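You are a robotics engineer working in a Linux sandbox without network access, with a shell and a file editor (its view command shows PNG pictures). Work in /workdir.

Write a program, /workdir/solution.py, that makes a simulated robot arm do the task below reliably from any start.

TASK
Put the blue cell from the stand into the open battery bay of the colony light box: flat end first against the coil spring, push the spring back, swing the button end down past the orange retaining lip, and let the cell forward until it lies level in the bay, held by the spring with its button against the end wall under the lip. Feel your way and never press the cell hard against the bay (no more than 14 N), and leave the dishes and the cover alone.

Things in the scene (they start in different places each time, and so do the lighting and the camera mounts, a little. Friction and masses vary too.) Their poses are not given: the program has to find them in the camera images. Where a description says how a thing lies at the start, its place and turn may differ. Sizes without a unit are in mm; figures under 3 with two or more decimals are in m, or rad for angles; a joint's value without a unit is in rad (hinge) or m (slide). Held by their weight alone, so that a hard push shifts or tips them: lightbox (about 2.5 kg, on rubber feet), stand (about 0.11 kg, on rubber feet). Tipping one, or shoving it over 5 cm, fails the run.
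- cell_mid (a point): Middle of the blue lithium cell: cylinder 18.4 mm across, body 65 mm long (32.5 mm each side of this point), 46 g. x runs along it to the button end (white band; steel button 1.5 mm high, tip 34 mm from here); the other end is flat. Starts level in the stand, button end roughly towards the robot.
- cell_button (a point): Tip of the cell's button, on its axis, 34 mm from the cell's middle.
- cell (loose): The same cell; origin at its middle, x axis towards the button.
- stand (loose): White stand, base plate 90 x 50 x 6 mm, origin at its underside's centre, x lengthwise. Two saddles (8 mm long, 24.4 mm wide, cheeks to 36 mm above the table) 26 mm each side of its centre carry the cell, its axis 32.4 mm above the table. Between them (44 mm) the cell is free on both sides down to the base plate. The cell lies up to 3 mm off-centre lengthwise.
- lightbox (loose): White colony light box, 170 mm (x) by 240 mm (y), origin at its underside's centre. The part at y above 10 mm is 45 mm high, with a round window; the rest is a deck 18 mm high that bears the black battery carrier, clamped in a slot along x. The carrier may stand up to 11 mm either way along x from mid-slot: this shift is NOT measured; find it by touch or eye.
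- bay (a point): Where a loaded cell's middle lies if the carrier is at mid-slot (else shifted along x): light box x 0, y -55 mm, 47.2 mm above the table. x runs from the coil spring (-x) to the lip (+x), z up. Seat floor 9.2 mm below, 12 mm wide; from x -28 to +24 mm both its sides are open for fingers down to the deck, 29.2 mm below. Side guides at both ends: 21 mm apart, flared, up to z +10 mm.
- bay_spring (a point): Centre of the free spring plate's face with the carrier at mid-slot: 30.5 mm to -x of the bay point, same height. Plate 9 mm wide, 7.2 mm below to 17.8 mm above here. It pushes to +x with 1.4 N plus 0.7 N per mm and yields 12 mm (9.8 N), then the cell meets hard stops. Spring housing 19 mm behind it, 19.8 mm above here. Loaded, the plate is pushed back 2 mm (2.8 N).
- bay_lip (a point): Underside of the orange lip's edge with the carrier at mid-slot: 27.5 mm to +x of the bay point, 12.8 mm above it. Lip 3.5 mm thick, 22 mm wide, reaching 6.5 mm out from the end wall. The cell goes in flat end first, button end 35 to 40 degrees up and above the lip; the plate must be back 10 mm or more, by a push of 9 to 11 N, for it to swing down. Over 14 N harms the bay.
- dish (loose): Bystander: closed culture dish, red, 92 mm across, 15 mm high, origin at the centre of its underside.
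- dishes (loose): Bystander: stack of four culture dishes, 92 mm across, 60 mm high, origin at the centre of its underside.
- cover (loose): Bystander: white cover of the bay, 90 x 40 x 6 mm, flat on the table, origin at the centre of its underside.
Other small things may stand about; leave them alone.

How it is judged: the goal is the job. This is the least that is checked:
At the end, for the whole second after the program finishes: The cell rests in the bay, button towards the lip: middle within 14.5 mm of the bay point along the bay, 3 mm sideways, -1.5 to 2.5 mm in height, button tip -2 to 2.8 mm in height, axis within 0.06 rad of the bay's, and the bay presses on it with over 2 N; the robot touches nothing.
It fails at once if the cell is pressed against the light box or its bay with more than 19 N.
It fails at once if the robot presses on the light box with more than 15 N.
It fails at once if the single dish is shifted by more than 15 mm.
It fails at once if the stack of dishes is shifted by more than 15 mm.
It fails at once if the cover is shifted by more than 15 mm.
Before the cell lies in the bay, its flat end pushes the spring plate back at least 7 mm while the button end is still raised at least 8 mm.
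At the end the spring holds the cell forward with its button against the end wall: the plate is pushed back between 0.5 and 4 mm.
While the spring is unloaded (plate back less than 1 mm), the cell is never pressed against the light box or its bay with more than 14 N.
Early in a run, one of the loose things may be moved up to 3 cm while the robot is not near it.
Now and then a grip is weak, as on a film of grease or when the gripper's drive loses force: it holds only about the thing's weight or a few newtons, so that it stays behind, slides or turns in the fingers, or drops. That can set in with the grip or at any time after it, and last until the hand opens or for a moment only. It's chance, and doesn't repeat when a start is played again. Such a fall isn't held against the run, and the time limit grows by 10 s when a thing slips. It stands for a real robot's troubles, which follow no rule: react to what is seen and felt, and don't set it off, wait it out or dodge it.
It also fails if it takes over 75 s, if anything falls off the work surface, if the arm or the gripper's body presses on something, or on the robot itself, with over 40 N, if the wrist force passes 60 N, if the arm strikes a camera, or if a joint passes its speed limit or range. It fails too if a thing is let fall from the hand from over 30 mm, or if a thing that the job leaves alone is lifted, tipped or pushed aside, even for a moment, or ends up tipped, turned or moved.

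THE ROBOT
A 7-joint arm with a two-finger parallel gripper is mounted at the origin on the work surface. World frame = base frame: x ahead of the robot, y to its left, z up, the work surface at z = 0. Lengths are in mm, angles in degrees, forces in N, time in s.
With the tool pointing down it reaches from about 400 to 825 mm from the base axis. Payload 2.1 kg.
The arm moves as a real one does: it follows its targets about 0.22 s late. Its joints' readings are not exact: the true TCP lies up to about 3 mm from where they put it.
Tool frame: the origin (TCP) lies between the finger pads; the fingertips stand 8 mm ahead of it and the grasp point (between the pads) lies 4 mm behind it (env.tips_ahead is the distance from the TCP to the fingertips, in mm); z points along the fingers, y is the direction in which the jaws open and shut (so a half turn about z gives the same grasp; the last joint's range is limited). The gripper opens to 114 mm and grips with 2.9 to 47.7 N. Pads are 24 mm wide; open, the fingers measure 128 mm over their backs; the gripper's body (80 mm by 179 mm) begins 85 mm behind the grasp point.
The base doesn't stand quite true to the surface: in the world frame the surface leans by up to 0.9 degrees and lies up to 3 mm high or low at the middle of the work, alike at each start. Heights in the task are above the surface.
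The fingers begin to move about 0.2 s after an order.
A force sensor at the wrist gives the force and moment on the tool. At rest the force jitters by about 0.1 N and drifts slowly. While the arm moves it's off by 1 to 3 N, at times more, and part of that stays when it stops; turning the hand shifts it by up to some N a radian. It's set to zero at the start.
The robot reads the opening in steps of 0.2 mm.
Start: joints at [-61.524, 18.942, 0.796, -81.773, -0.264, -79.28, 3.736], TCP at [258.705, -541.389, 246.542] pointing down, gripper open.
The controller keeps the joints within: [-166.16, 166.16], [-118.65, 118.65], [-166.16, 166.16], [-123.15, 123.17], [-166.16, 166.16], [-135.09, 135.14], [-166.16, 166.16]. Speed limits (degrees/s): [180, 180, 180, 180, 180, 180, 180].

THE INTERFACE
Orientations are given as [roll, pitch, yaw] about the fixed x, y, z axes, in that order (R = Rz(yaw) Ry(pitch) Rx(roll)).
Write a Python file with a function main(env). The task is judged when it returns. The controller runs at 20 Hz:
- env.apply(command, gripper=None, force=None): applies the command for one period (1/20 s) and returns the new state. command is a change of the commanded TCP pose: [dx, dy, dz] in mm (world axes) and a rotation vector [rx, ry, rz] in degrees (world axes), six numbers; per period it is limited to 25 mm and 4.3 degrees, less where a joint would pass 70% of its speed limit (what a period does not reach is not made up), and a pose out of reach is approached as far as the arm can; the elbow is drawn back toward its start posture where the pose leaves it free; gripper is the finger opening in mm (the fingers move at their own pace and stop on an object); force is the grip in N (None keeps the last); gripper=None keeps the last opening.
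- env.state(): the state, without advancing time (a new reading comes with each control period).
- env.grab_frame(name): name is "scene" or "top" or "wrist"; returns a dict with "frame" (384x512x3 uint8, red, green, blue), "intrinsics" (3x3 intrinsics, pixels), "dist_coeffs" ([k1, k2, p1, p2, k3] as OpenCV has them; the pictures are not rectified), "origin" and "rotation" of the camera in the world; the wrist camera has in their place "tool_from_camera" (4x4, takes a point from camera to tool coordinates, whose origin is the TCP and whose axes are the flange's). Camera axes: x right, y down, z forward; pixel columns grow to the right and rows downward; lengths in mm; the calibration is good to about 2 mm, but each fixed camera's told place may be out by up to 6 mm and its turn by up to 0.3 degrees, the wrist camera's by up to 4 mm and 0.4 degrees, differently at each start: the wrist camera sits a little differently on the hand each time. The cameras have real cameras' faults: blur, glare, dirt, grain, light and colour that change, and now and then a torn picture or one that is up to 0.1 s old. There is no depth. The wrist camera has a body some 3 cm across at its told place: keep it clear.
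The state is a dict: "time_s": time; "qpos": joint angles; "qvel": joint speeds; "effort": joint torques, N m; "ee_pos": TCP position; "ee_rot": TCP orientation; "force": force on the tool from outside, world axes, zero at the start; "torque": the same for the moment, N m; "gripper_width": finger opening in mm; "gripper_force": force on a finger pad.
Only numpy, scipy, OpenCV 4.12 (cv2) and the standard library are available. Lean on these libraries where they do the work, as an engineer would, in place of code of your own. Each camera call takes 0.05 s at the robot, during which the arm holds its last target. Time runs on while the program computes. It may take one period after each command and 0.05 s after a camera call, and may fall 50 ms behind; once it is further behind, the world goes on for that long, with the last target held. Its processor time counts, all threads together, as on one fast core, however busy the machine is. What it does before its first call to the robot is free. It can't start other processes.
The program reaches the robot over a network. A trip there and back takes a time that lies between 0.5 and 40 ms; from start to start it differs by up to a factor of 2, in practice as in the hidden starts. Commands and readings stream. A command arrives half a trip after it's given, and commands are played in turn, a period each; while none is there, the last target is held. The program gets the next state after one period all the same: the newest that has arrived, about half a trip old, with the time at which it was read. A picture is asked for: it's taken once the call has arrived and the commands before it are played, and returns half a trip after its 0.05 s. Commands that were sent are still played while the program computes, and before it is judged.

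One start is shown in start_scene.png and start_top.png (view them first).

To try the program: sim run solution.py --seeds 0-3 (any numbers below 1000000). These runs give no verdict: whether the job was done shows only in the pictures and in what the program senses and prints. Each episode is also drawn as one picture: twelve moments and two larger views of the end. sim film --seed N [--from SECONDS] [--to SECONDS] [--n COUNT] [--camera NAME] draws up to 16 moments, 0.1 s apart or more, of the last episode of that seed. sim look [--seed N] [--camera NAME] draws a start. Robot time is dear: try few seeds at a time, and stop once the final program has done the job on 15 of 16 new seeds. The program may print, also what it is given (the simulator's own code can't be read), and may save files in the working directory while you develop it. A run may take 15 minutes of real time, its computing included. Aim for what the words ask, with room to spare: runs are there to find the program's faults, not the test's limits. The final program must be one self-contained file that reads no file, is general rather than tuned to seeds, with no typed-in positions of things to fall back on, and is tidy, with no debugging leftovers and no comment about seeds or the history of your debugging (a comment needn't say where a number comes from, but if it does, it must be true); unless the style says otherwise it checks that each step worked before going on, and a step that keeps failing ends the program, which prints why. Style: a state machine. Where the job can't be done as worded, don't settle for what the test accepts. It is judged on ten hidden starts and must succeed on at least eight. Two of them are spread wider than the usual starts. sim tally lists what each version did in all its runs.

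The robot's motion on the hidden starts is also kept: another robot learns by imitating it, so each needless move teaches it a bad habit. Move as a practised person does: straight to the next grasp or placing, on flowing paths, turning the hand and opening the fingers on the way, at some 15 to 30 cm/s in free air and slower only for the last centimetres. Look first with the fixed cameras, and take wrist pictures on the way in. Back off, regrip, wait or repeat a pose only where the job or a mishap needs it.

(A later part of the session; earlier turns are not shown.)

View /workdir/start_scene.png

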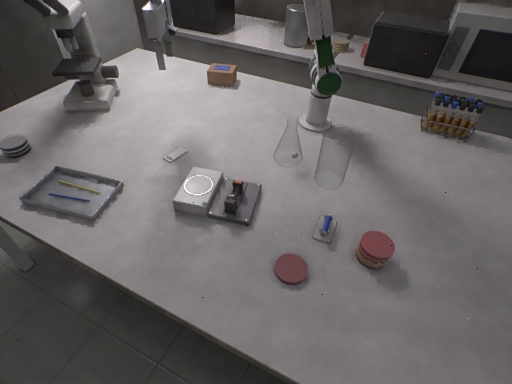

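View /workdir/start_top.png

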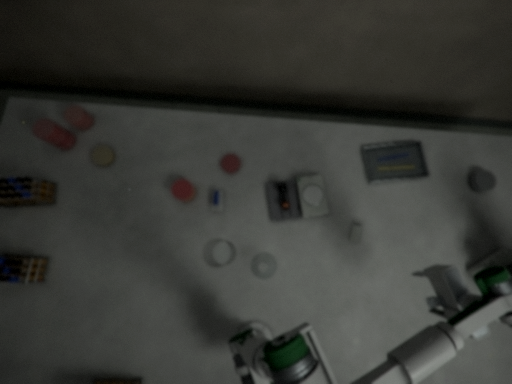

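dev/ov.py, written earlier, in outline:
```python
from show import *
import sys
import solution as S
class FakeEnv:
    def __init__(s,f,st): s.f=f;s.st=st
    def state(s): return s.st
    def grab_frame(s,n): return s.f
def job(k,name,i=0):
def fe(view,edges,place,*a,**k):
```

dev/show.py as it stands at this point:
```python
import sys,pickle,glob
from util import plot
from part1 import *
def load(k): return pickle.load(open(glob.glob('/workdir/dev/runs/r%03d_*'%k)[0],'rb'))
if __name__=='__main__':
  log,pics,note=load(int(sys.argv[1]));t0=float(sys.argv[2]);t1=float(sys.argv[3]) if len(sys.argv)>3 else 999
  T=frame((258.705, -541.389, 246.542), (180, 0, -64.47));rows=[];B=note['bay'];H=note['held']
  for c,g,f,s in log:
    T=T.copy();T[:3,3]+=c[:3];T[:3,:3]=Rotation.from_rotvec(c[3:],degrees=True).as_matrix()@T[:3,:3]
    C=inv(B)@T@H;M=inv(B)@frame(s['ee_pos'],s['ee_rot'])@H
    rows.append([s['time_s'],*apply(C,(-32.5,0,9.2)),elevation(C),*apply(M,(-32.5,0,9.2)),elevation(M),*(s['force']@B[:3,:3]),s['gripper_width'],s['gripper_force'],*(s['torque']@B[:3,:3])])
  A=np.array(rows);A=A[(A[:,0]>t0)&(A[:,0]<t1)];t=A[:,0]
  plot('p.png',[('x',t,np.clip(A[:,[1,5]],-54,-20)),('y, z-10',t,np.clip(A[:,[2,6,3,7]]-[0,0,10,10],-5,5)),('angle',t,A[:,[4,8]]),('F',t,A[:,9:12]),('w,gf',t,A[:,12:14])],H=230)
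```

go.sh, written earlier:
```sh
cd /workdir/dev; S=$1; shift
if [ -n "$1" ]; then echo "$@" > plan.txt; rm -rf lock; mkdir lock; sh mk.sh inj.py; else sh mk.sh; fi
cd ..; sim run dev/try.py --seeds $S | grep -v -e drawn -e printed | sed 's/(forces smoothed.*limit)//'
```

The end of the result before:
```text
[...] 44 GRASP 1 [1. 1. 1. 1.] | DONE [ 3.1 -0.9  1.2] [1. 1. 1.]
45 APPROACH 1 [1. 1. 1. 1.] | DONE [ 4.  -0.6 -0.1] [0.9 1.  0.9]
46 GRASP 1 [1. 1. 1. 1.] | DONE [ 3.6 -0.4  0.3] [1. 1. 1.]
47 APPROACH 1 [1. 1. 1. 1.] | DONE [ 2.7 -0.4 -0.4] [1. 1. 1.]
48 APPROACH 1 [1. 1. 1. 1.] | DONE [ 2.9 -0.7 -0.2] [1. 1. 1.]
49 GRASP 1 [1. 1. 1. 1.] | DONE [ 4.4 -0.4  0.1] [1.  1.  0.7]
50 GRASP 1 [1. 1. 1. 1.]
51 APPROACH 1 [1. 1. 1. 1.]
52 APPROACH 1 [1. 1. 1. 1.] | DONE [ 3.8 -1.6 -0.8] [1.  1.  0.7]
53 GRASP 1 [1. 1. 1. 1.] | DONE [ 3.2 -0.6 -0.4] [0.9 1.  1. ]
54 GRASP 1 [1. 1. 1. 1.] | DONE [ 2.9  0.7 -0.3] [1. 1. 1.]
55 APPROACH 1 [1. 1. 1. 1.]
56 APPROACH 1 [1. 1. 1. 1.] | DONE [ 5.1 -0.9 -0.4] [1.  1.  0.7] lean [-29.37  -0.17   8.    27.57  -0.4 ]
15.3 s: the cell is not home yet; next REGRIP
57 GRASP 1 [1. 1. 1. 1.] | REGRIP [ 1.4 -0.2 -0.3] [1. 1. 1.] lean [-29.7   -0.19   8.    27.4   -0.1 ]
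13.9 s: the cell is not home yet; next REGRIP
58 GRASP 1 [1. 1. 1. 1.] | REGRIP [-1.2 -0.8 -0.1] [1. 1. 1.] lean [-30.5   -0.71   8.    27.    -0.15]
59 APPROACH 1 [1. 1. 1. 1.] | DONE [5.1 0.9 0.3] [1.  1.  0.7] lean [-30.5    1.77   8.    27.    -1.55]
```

```bash
cd /workdir/dev && sh go.sh 38,41,42,43; cd /workdir; sim film --seed 38 --n 12 --camera scene
```

```text
seed 38: ran (19.43 s, 0.17 s of it while the program computed)
  peaks : {'wrist_N': 10.98, 'joint_speed': 0.29}
       4.8 inspect [394.31 300.14  31.43] 176.4 F0[ 0.05  0.11 -0.15]
       6.3 grasp held[ 1.75  0.   -4.52] y0.19
       9.0 aim held[ 1.03 -0.   -1.64] 0.0 bay[481.77 -66.26  42.29][  -0.21    0.59 -174.51] s10.2 F1[ 0.27  0.38 -0.75]
      12.1 press [-43.47   0.18  12.51  37.62  -0.06] F[ 8.32 -0.97 -0.78] plate -33.5 trim[-0.54 -0.91 -0.48  0.02] max8.5
      14.5 swing [-45.12   0.05  11.97   0.73  -0.08] F[ 9.21 -0.99  3.08] plate -33.5 trim[-3.2   3.09 -1.54  0.22] max11.0
      16.5 seat [-35.33  -1.14   9.47  -0.65   0.17] F[0.22 0.97 4.85] plate -33.5 trim[-3.2   3.09 -1.54  0.22] max10.1
      18.1 check F3[ 0.2   0.02 -0.2 ] [ 4.51 -0.41  0.02  0.04  0.48  0.96] [1.   1.   0.75]
    The cell is loaded.
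    /workdir/dev/runs/r060_373.pkl
seed 41: ran (18.67 s, 0.23 s of it while the program computed)
  peaks : {'wrist_N': 10.95, 'joint_speed': 0.35}
       4.8 inspect [395.17 292.95  32.09] 170.6 F0[-0.01 -0.55 -0.18]
       6.4 grasp held[ 2.21  0.   -4.42] y-0.78
       8.6 aim held[ 2.2  -0.   -4.28] -0.1 bay[479.35  21.76  44.68][  -0.07    0.49 -166.55] s9.6 F1[-0.18 -0.59 -0.4 ]
      11.8 press [-44.25   0.46  12.68  37.61  -0.12] F[ 8.26 -1.2  -0.51] plate -34.4 trim[-0.97 -0.81 -0.43  0.05] max8.6
      14.2 swing [-44.76   0.33  12.74   0.87  -0.12] F[10.08 -1.15  4.57] plate -34.4 trim[-4.12  3.38 -1.4   0.36] max11.2
      15.8 seat [-36.69  -0.04  11.19  -0.52  -0.14] F[3.5  0.37 4.75] plate -34.4 trim[-4.12  3.38 -1.4   0.36] max11.2
      17.3 check F3[-0.1  -0.66 -0.21] [ 4.73 -0.3   0.02  0.02 -0.44  0.96] [1.   1.   0.58]
    The cell is loaded.
    /workdir/dev/runs/r061_246.pkl
seed 42: ran (24.85 s, 0.23 s of it while the program computed)
  peaks : {'wrist_N': 13.14, 'joint_speed': 0.36}
       4.5 inspect [583.21 286.29  32.  ] 158.8 F0[ 0.45 -0.19 -0.07]
       6.1 grasp held[ 2.56  0.   -4.17] y-1.04
       8.5 aim held[ 2.98 -0.   -3.72] 0.1 bay[605.49 -59.47  44.18][  -0.03    0.38 -171.97] s-7.9 F1[-0.63  0.21 -0.54]
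      11.2 press [-33.58   5.02  12.11  38.16  -0.55] F[ 8.86 -1.54  1.5 ] plate -24.3 trim[-4.92  0.64 -0.38  0.33] max9.6
    12.8 s: the cell caught on its way down; next PRESS
      12.8 swing [-32.8    4.22  13.8   23.54  -0.28] F[ 7.34 -0.1  -1.26] plate -24.3 trim[-7.    4.16 -1.42  1.41] max12.8
      13.7 press [-41.68   2.3   15.21  35.8    0.44] F[ 8.13 -0.09 -0.03] plate -31.7 trim[-7.    1.94 -1.18  1.27] max8.2
      16.1 swing [-42.19   0.82  14.81   0.8    0.13] F[ 9.59 -2.08  3.97] plate -31.7 trim[-7.    6.22 -1.62  0.74] max12.2
    20.1 s: the cell does not slide home; next SET_DOWN
      20.1 seat [-36.13   0.19  14.13  -3.82   0.13] F[ 2.48 -0.69  7.06] plate -31.7 trim[-7.    6.22 -1.62  0.74] max10.7
      20.6 set_down 
      21.5 regrip [-33.7    0.68  11.07   0.22  -0.22] held[ 2.98  0.   -3.8 ]
      21.9 seat [-33.71   0.75  10.85   0.27  -0.32] F[ 2.01 -5.56  4.36] plate -31.7 trim[0. 0. 0. 0.] max7.6
      23.5 check F3[ 0.16  0.08 -0.18] [ 3.28  2.19 -0.03  0.02  0.19  0.95] [1. 1. 1.]
    The cell is loaded.
    /workdir/dev/runs/r063_385.pkl
seed 43: ran (18.93 s, 0.17 s of it while the program computed)
  peaks : {'wrist_N': 10.39, 'joint_speed': 0.34}
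       4.5 inspect [426.64 178.1   31.13] 175.3 F0[-0.69  0.05 -0.18]
       6.0 grasp held[ 2.36  0.   -4.32] y-0.62
       8.5 aim held[ 2.55 -0.   -4.2 ] -0.2 bay[ 485.79 -164.91   43.05][  -0.07    0.48 -165.96] s3.2 F1[-1.1   0.14 -0.09]
      11.8 press [-43.77   0.77  12.84  37.55  -0.24] F[ 8.36 -0.52 -0.53] plate -33.9 trim[-1.79 -0.92 -0.44  0.16] max8.7
      14.2 swing [-44.24   0.7   13.15   0.73   0.15] F[ 9.19 -0.25  2.91] plate -33.9 trim[-6.03  2.34 -1.56  0.36] max10.3
      16.1 seat [-36.14  -0.22  10.8   -0.53   0.07] F[4.43 1.45 5.76] plate -33.9 trim[-6.03  2.34 -1.56  0.36] max10.4
      17.6 check F3[-0.77 -0.12 -0.02] [ 4.19 -1.43  0.03  0.05  0.01  0.96] [1.   1.   0.58]
    The cell is loaded.
    /workdir/dev/runs/r062_894.pkl
4 run
picture: /workdir/pics/part_4_38.png
```

```bash
cd /workdir/dev && cat > t13.py <<'E'
from ov import *
J,f,_=job(63,'aim');del rec[:];J.aim();A=picture(f,-1,(0,330,60,510),2);print(J.bay[:3,3],S.heading(J.bay),J.shift)
print(rec[0][3])
J,f,_=job(63,'check');B0=J.bay.copy();del rec[:];J.check();B=picture(f,0,(0,330,60,510),2);print(J.bay[:3,3],S.heading(J.bay),J.shift,(inv(B0)@J.bay)[:3,3])
cv2.imwrite('raw.png',np.hstack([A,B]))
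log,pics,note=load(63);print(inv(np.array(pics[0][1]['tool_from_camera']))@J.mount)
E
python3 t13.py; python3 show.py 63 8.5 22.5
```

View /workdir/dev/raw.png

View /workdir/dev/p.png

View /workdir/pics/part_4_38.png

```text
[ 2.44  0.07 -0.81 -0.03  0.38 -0.2  -7.94  0.22] [0.71 1.   0.   0.83 0.17 0.58 0.95 1.   1.   1.   1.  ]
[605.48 -59.47  44.17] -171.96409616657763 -7.938923878667886
Fit(x=array([-0.53, -0.12, -1.28, -0.9 , -0.11,  0.92]), support=array([1., 1., 1., 1.]))
[-0.38  0.51  0.96 -0.13  0.04  0.53 -8.96  0.12] [0.   0.   0.15 0.67 0.7  0.8  0.53 1.   1.   1.   1.  ]
[606.64 -57.34  45.96] -171.93850072001115 -8.961880252264248 [-1.45 -1.95  1.77]
[[ 1.   -0.    0.    2.15]
 [ 0.    1.    0.   -0.21]
 [-0.   -0.    1.   -0.47]
 [ 0.    0.    0.    1.  ]]
```

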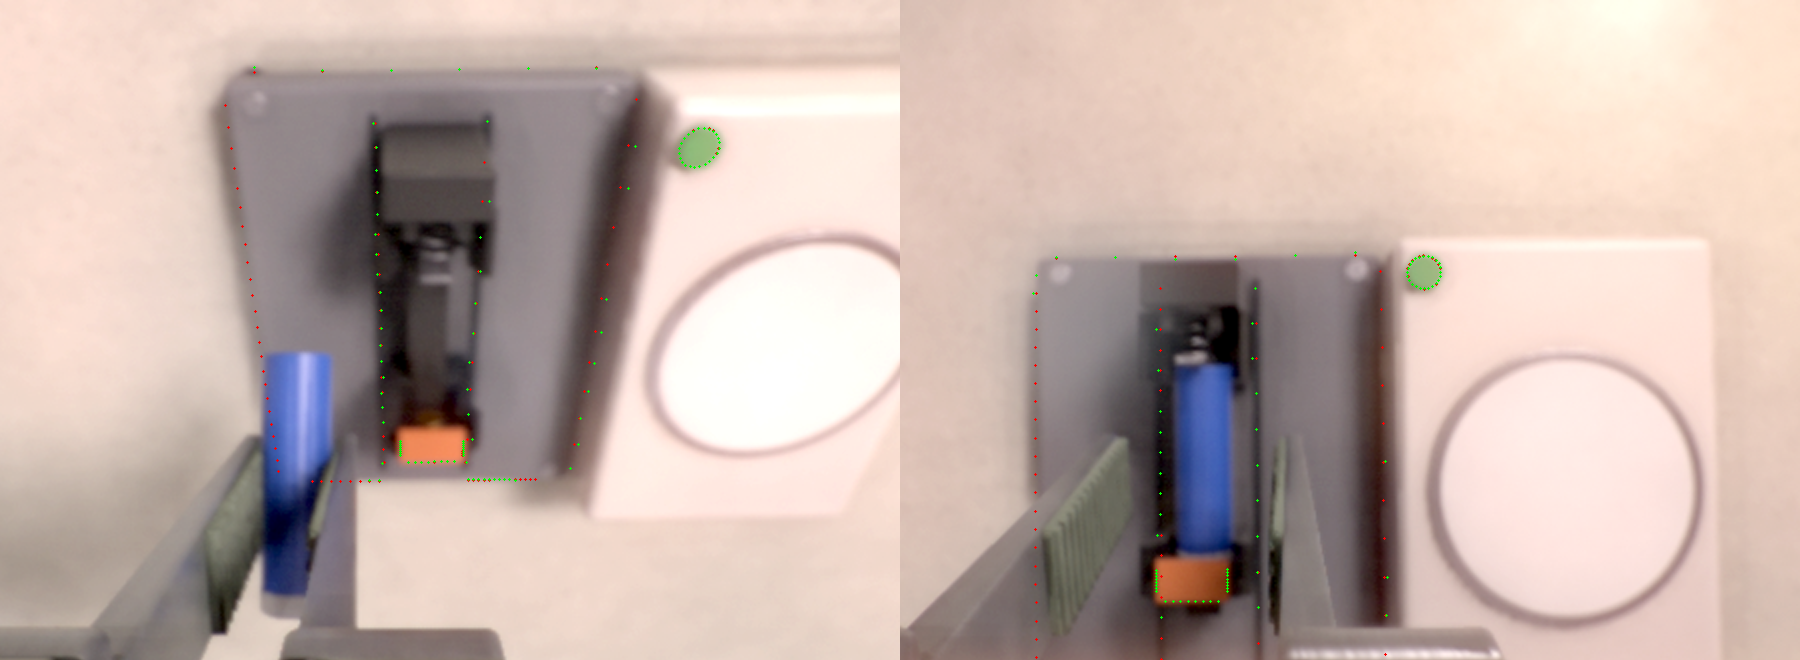

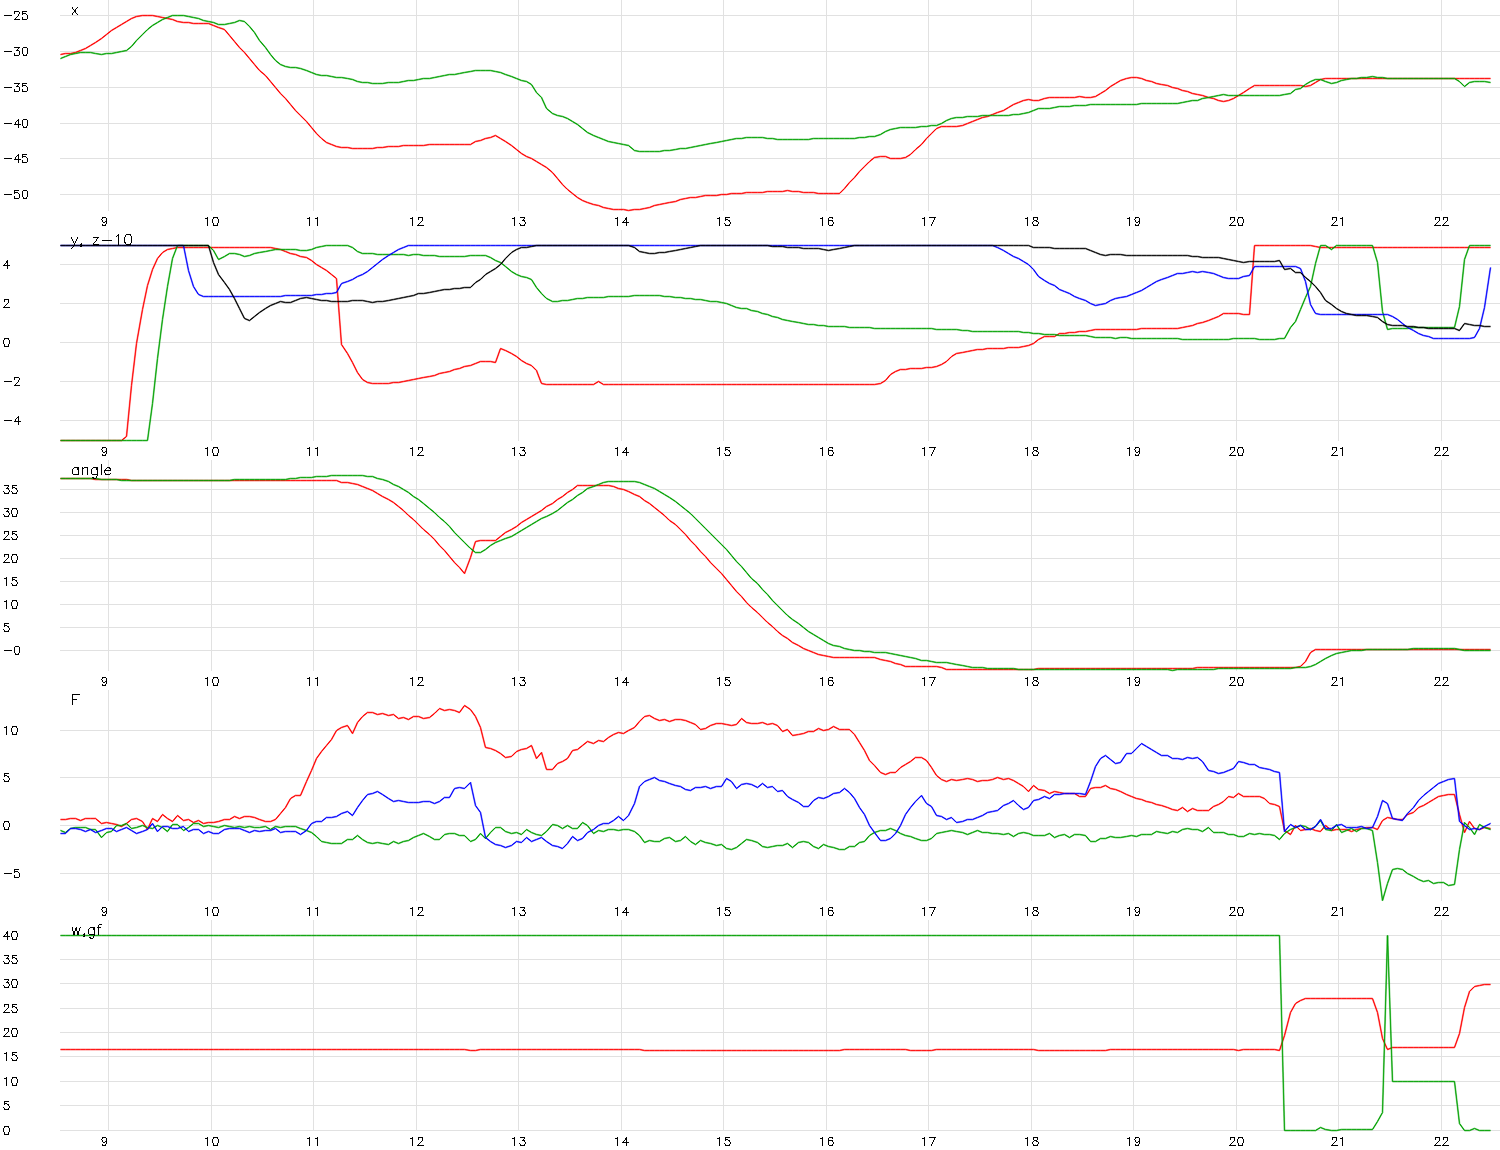

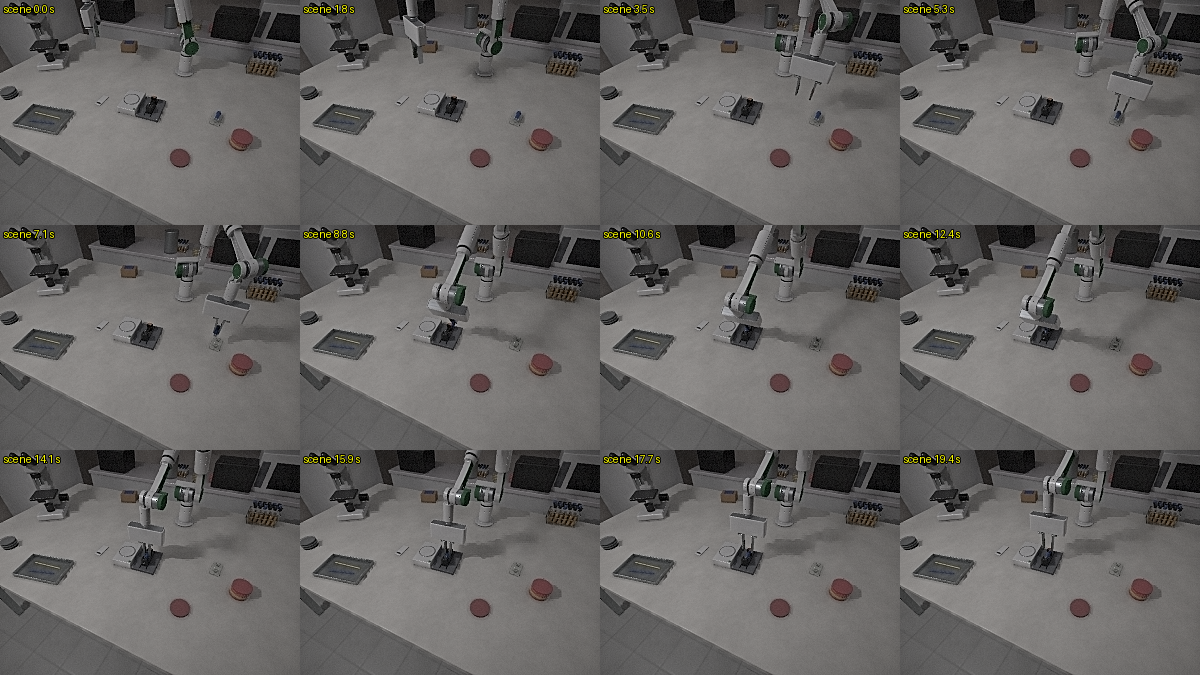

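```bash
cd /workdir/dev && cat > t14.py <<'E'
from ov import *
import glob
for k in range(3,len(glob.glob('runs/*.pkl'))):
    log,pics,note=load(k);T=S.START_POSE.copy();ts=[];E=[];D=[];V=[]
    for c,g,f,s in log:
        T=T.copy();T[:3,3]+=c[:3];T[:3,:3]=Rotation.from_rotvec(c[3:],degrees=True).as_matrix()@T[:3,:3]
        ts.append(s['time_s']);E.append(np.array(s['ee_pos'])-T[:3,3]);D.append(norm(apply(T,S.WRIST)-S.SHOULDER))
    ts=np.array(ts);o=''
    for n,f,s in [p for p in pics if p[0]=='wrist'][1:4]:
        i=np.searchsorted(ts,s['time_s'])-1;o+=' %.1f(%.1f)'%(norm(E[i]),norm(E[i-2]))
    print(k,o,' wrist %.0f %.0f'%(min(D),max(D)),' end',E[-1].round(1))
E
python3 t14.py
```

```text
3  2.9(2.9) 0.7(1.2) 0.7(1.4)  wrist 496 733  end [-0.2  0.  -0.7]
4  3.0(3.6) 6.1(6.2) 0.7(1.3)  wrist 508 727  end [-0.2 -0.  -0.7]
5  2.1(2.3) 1.3(2.0) 0.7(1.4)  wrist 474 703  end [-0.2  0.  -0.7]
6  0.6(1.1) 2.0(1.7) 2.0(1.7)  wrist 412 702  end [ 0.1 -0.1 -1.2]
7  2.9(2.5) 0.8(1.1) 0.8(1.1)  wrist 484 702  end [ 0.6 -0.5  0.3]
8  3.2(2.4) 0.5(1.0) 0.7(1.4)  wrist 472 702  end [-0.1  0.  -0.7]
9  0.6(1.1) 1.9(1.9) 0.7(1.3)  wrist 412 702  end [-0. -0. -0.]
10  2.3(2.7) 1.1(1.2) 0.7(1.4)  wrist 474 702  end [-0.  -0.1 -0. ]
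11  1.1(1.7) 1.1(1.4) 0.8(1.4)  wrist 453 817  end [-0.2  0.1 -0.8]
12  1.1(1.8) 1.1(1.8) 0.3(0.4)  wrist 430 702  end [-0.1  0.1 -0.7]
13  3.4(3.6) 2.1(2.0) 2.1(2.0)  wrist 570 759  end [ 0.4  1.9 -0.8]
14  2.1(1.8) 1.3(1.5) 0.6(1.2)  wrist 385 702  end [-0.2  0.2 -0.5]
15  2.7(2.6) 0.6(0.3) 0.7(1.4)  wrist 433 702  end [-0.2  0.  -0.7]
16  0.6(1.1) 2.0(1.7) 0.7(1.3)  wrist 412 702  end [-0.1  0.1 -0.7]
17  3.5(3.5) 2.2(2.5) 0.7(0.7)  wrist 550 770  end [-0.2  0.1 -0.7]
18  2.7(3.2) 1.2(1.8)  wrist 537 735  end [-5.7  0.7 -2.5]
19  2.5(2.2) 1.1(1.5) 0.7(1.4)  wrist 490 807  end [-0.2 -0.1 -0.7]
20  1.2(1.9) 1.1(1.5) 0.7(1.4)  wrist 444 737  end [-0.1  0.  -0.7]
21  1.6(2.0) 1.4(1.8) 0.8(1.4)  wrist 523 828  end [-0.1  0.1 -0.7]
22  4.0(4.7) 1.0(1.6) 0.6(0.9)  wrist 575 823  end [ -7.1 -10.1  -2.6]
23  2.6(3.2) 1.2(1.9) 0.7(1.4)  wrist 512 734  end [-0.2  0.  -0.7]
24  0.4(0.9) 1.1(1.6) 0.7(1.4)  wrist 575 819  end [-0.1 -0.1 -0.7]
25  2.5(2.2) 1.2(1.5) 0.1(0.1)  wrist 490 811  end [-0.1  0.2 -0.7]
26  1.2(1.9) 1.2(1.9) 0.1(0.1)  wrist 444 738  end [-0. -0.  0.]
27  1.8(1.9) 1.4(1.8) 0.1(0.0)  wrist 523 826  end [ 0.4 -0.  -0. ]
28  1.2(1.9) 1.1(1.6) 0.7(1.4)  wrist 444 737  end [-0.2  0.1 -0.7]
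29  2.3(2.7) 0.4(0.9) 0.7(1.4)  wrist 481 702  end [-0.1  0.  -0.7]
30  1.8(1.9) 1.4(1.8) 0.9(1.6)  wrist 523 829  end [-0.   0.5 -0.8]
31  3.6(2.8) 0.4(0.4) 0.5(0.4)  wrist 525 789  end [0. 0. 0.]
32  3.7(2.9) 1.1(1.6) 0.7(1.4)  wrist 493 704  end [-0.1  0.  -0.7]
33  3.3(2.6) 0.4(0.7) 0.7(1.4)  wrist 483 708  end [-0.2 -0.  -0.7]
34  3.3(3.9) 0.2(0.5) 0.1(0.1)  wrist 445 709  end [ 0.9 -0.1  0.4]
35  0.7(1.4) 1.5(2.1) 1.0(0.9)  wrist 561 824  end [-0.2 -0.2 -0.7]
36  0.5(1.2) 1.2(1.7) 1.2(1.7)  wrist 468 728  end [0.3 1.2 0.1]
37  1.0(1.7) 0.9(1.4) 0.7(1.3)  wrist 451 702  end [-0.2 -0.  -0.6]
38  1.8(1.9) 1.4(1.8) 0.8(1.4)  wrist 523 828  end [-0.1  0.1 -0.7]
39  0.7(0.2) 0.3(0.4) 0.6(1.3)  wrist 455 702  end [-0.1 -0.  -0.6]
40  0.5(1.2) 1.2(1.8) 0.7(1.3)  wrist 468 739  end [-0.2  0.  -0.7]
41  2.1(2.4) 0.6(1.0) 0.7(1.4)  wrist 467 744  end [-0.1  0.  -0.7]
42  2.8(2.2) 0.6(1.3) 0.7(1.3)  wrist 469 702  end [-0.1  0.  -0.6]
43  2.3(2.2) 1.1(1.7) 0.7(1.4)  wrist 467 737  end [-0.2 -0.  -0.7]
44  3.1(2.5) 0.7(1.0) 1.3(1.9)  wrist 480 745  end [-0.1  0.  -0.7]
45  2.3(2.2) 0.1(0.3) 0.2(0.1)  wrist 466 777  end [-0.3 -0.5 -0.7]
46  2.2(2.5) 0.2(0.4) 0.2(0.1)  wrist 466 702  end [-0.1  0.  -0.7]
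47  0.6(1.4) 0.9(1.4) 0.8(1.6)  wrist 508 713  end [-0.5 -0.  -0.2]
48  0.4(1.0) 0.8(0.9) 0.9(1.6)  wrist 503 713  end [-0.1 -0.7 -0.6]
49  0.5(1.2) 1.1(1.8) 0.7(1.3)  wrist 470 702  end [-0.1 -0.  -0.6]
50  1.6(1.3) 1.6(1.7)  wrist 490 702  end [-9.6 -0.7 -4. ]
51  4.1(4.6) 6.0(6.4) 0.7(1.0)  wrist 561 754  end [-0.1  0.3 -0. ]
52  2.4(3.0) 0.9(1.6) 0.4(0.6)  wrist 467 702  end [-0.1 -0.1 -0.6]
53  1.6(1.3) 1.4(1.6) 0.1(0.1)  wrist 454 702  end [-0.2  0.  -0.7]
54  2.3(2.5) 1.2(1.6) 0.7(1.4)  wrist 468 756  end [-0.2  0.1 -0.7]
55  0.8(0.3) 1.1(1.8) 0.1(0.1)  wrist 492 702  end [-8.9 -1.6 -2.6]
56  0.8(0.3) 1.0(1.8) 1.4(2.2)  wrist 464 702  end [-0.1  0.  -0.7]
57  2.7(2.8) 1.0(1.6) 0.5(0.5)  wrist 467 702  end [-0.1  0.  -0.7]
58  2.2(2.7) 0.8(1.3) 1.2(1.8)  wrist 469 702  end [-0.1  0.  -0.7]
59  1.0(1.7) 1.0(1.7) 0.9(1.3)  wrist 460 702  end [-0.2  0.  -0.7]
60  1.0(1.7) 0.4(1.0) 0.7(1.4)  wrist 490 702  end [-0.1  0.  -0.7]
61  0.9(1.6) 1.0(1.7) 0.7(1.4)  wrist 486 702  end [-0.2  0.2 -0.6]
62  0.9(1.6) 1.1(1.6) 0.7(1.4)  wrist 468 702  end [-0.2 -0.  -0.7]
63  4.0(4.6) 4.8(5.0) 0.7(1.3)  wrist 522 755  end [-0.1 -0.  -0.7]
```

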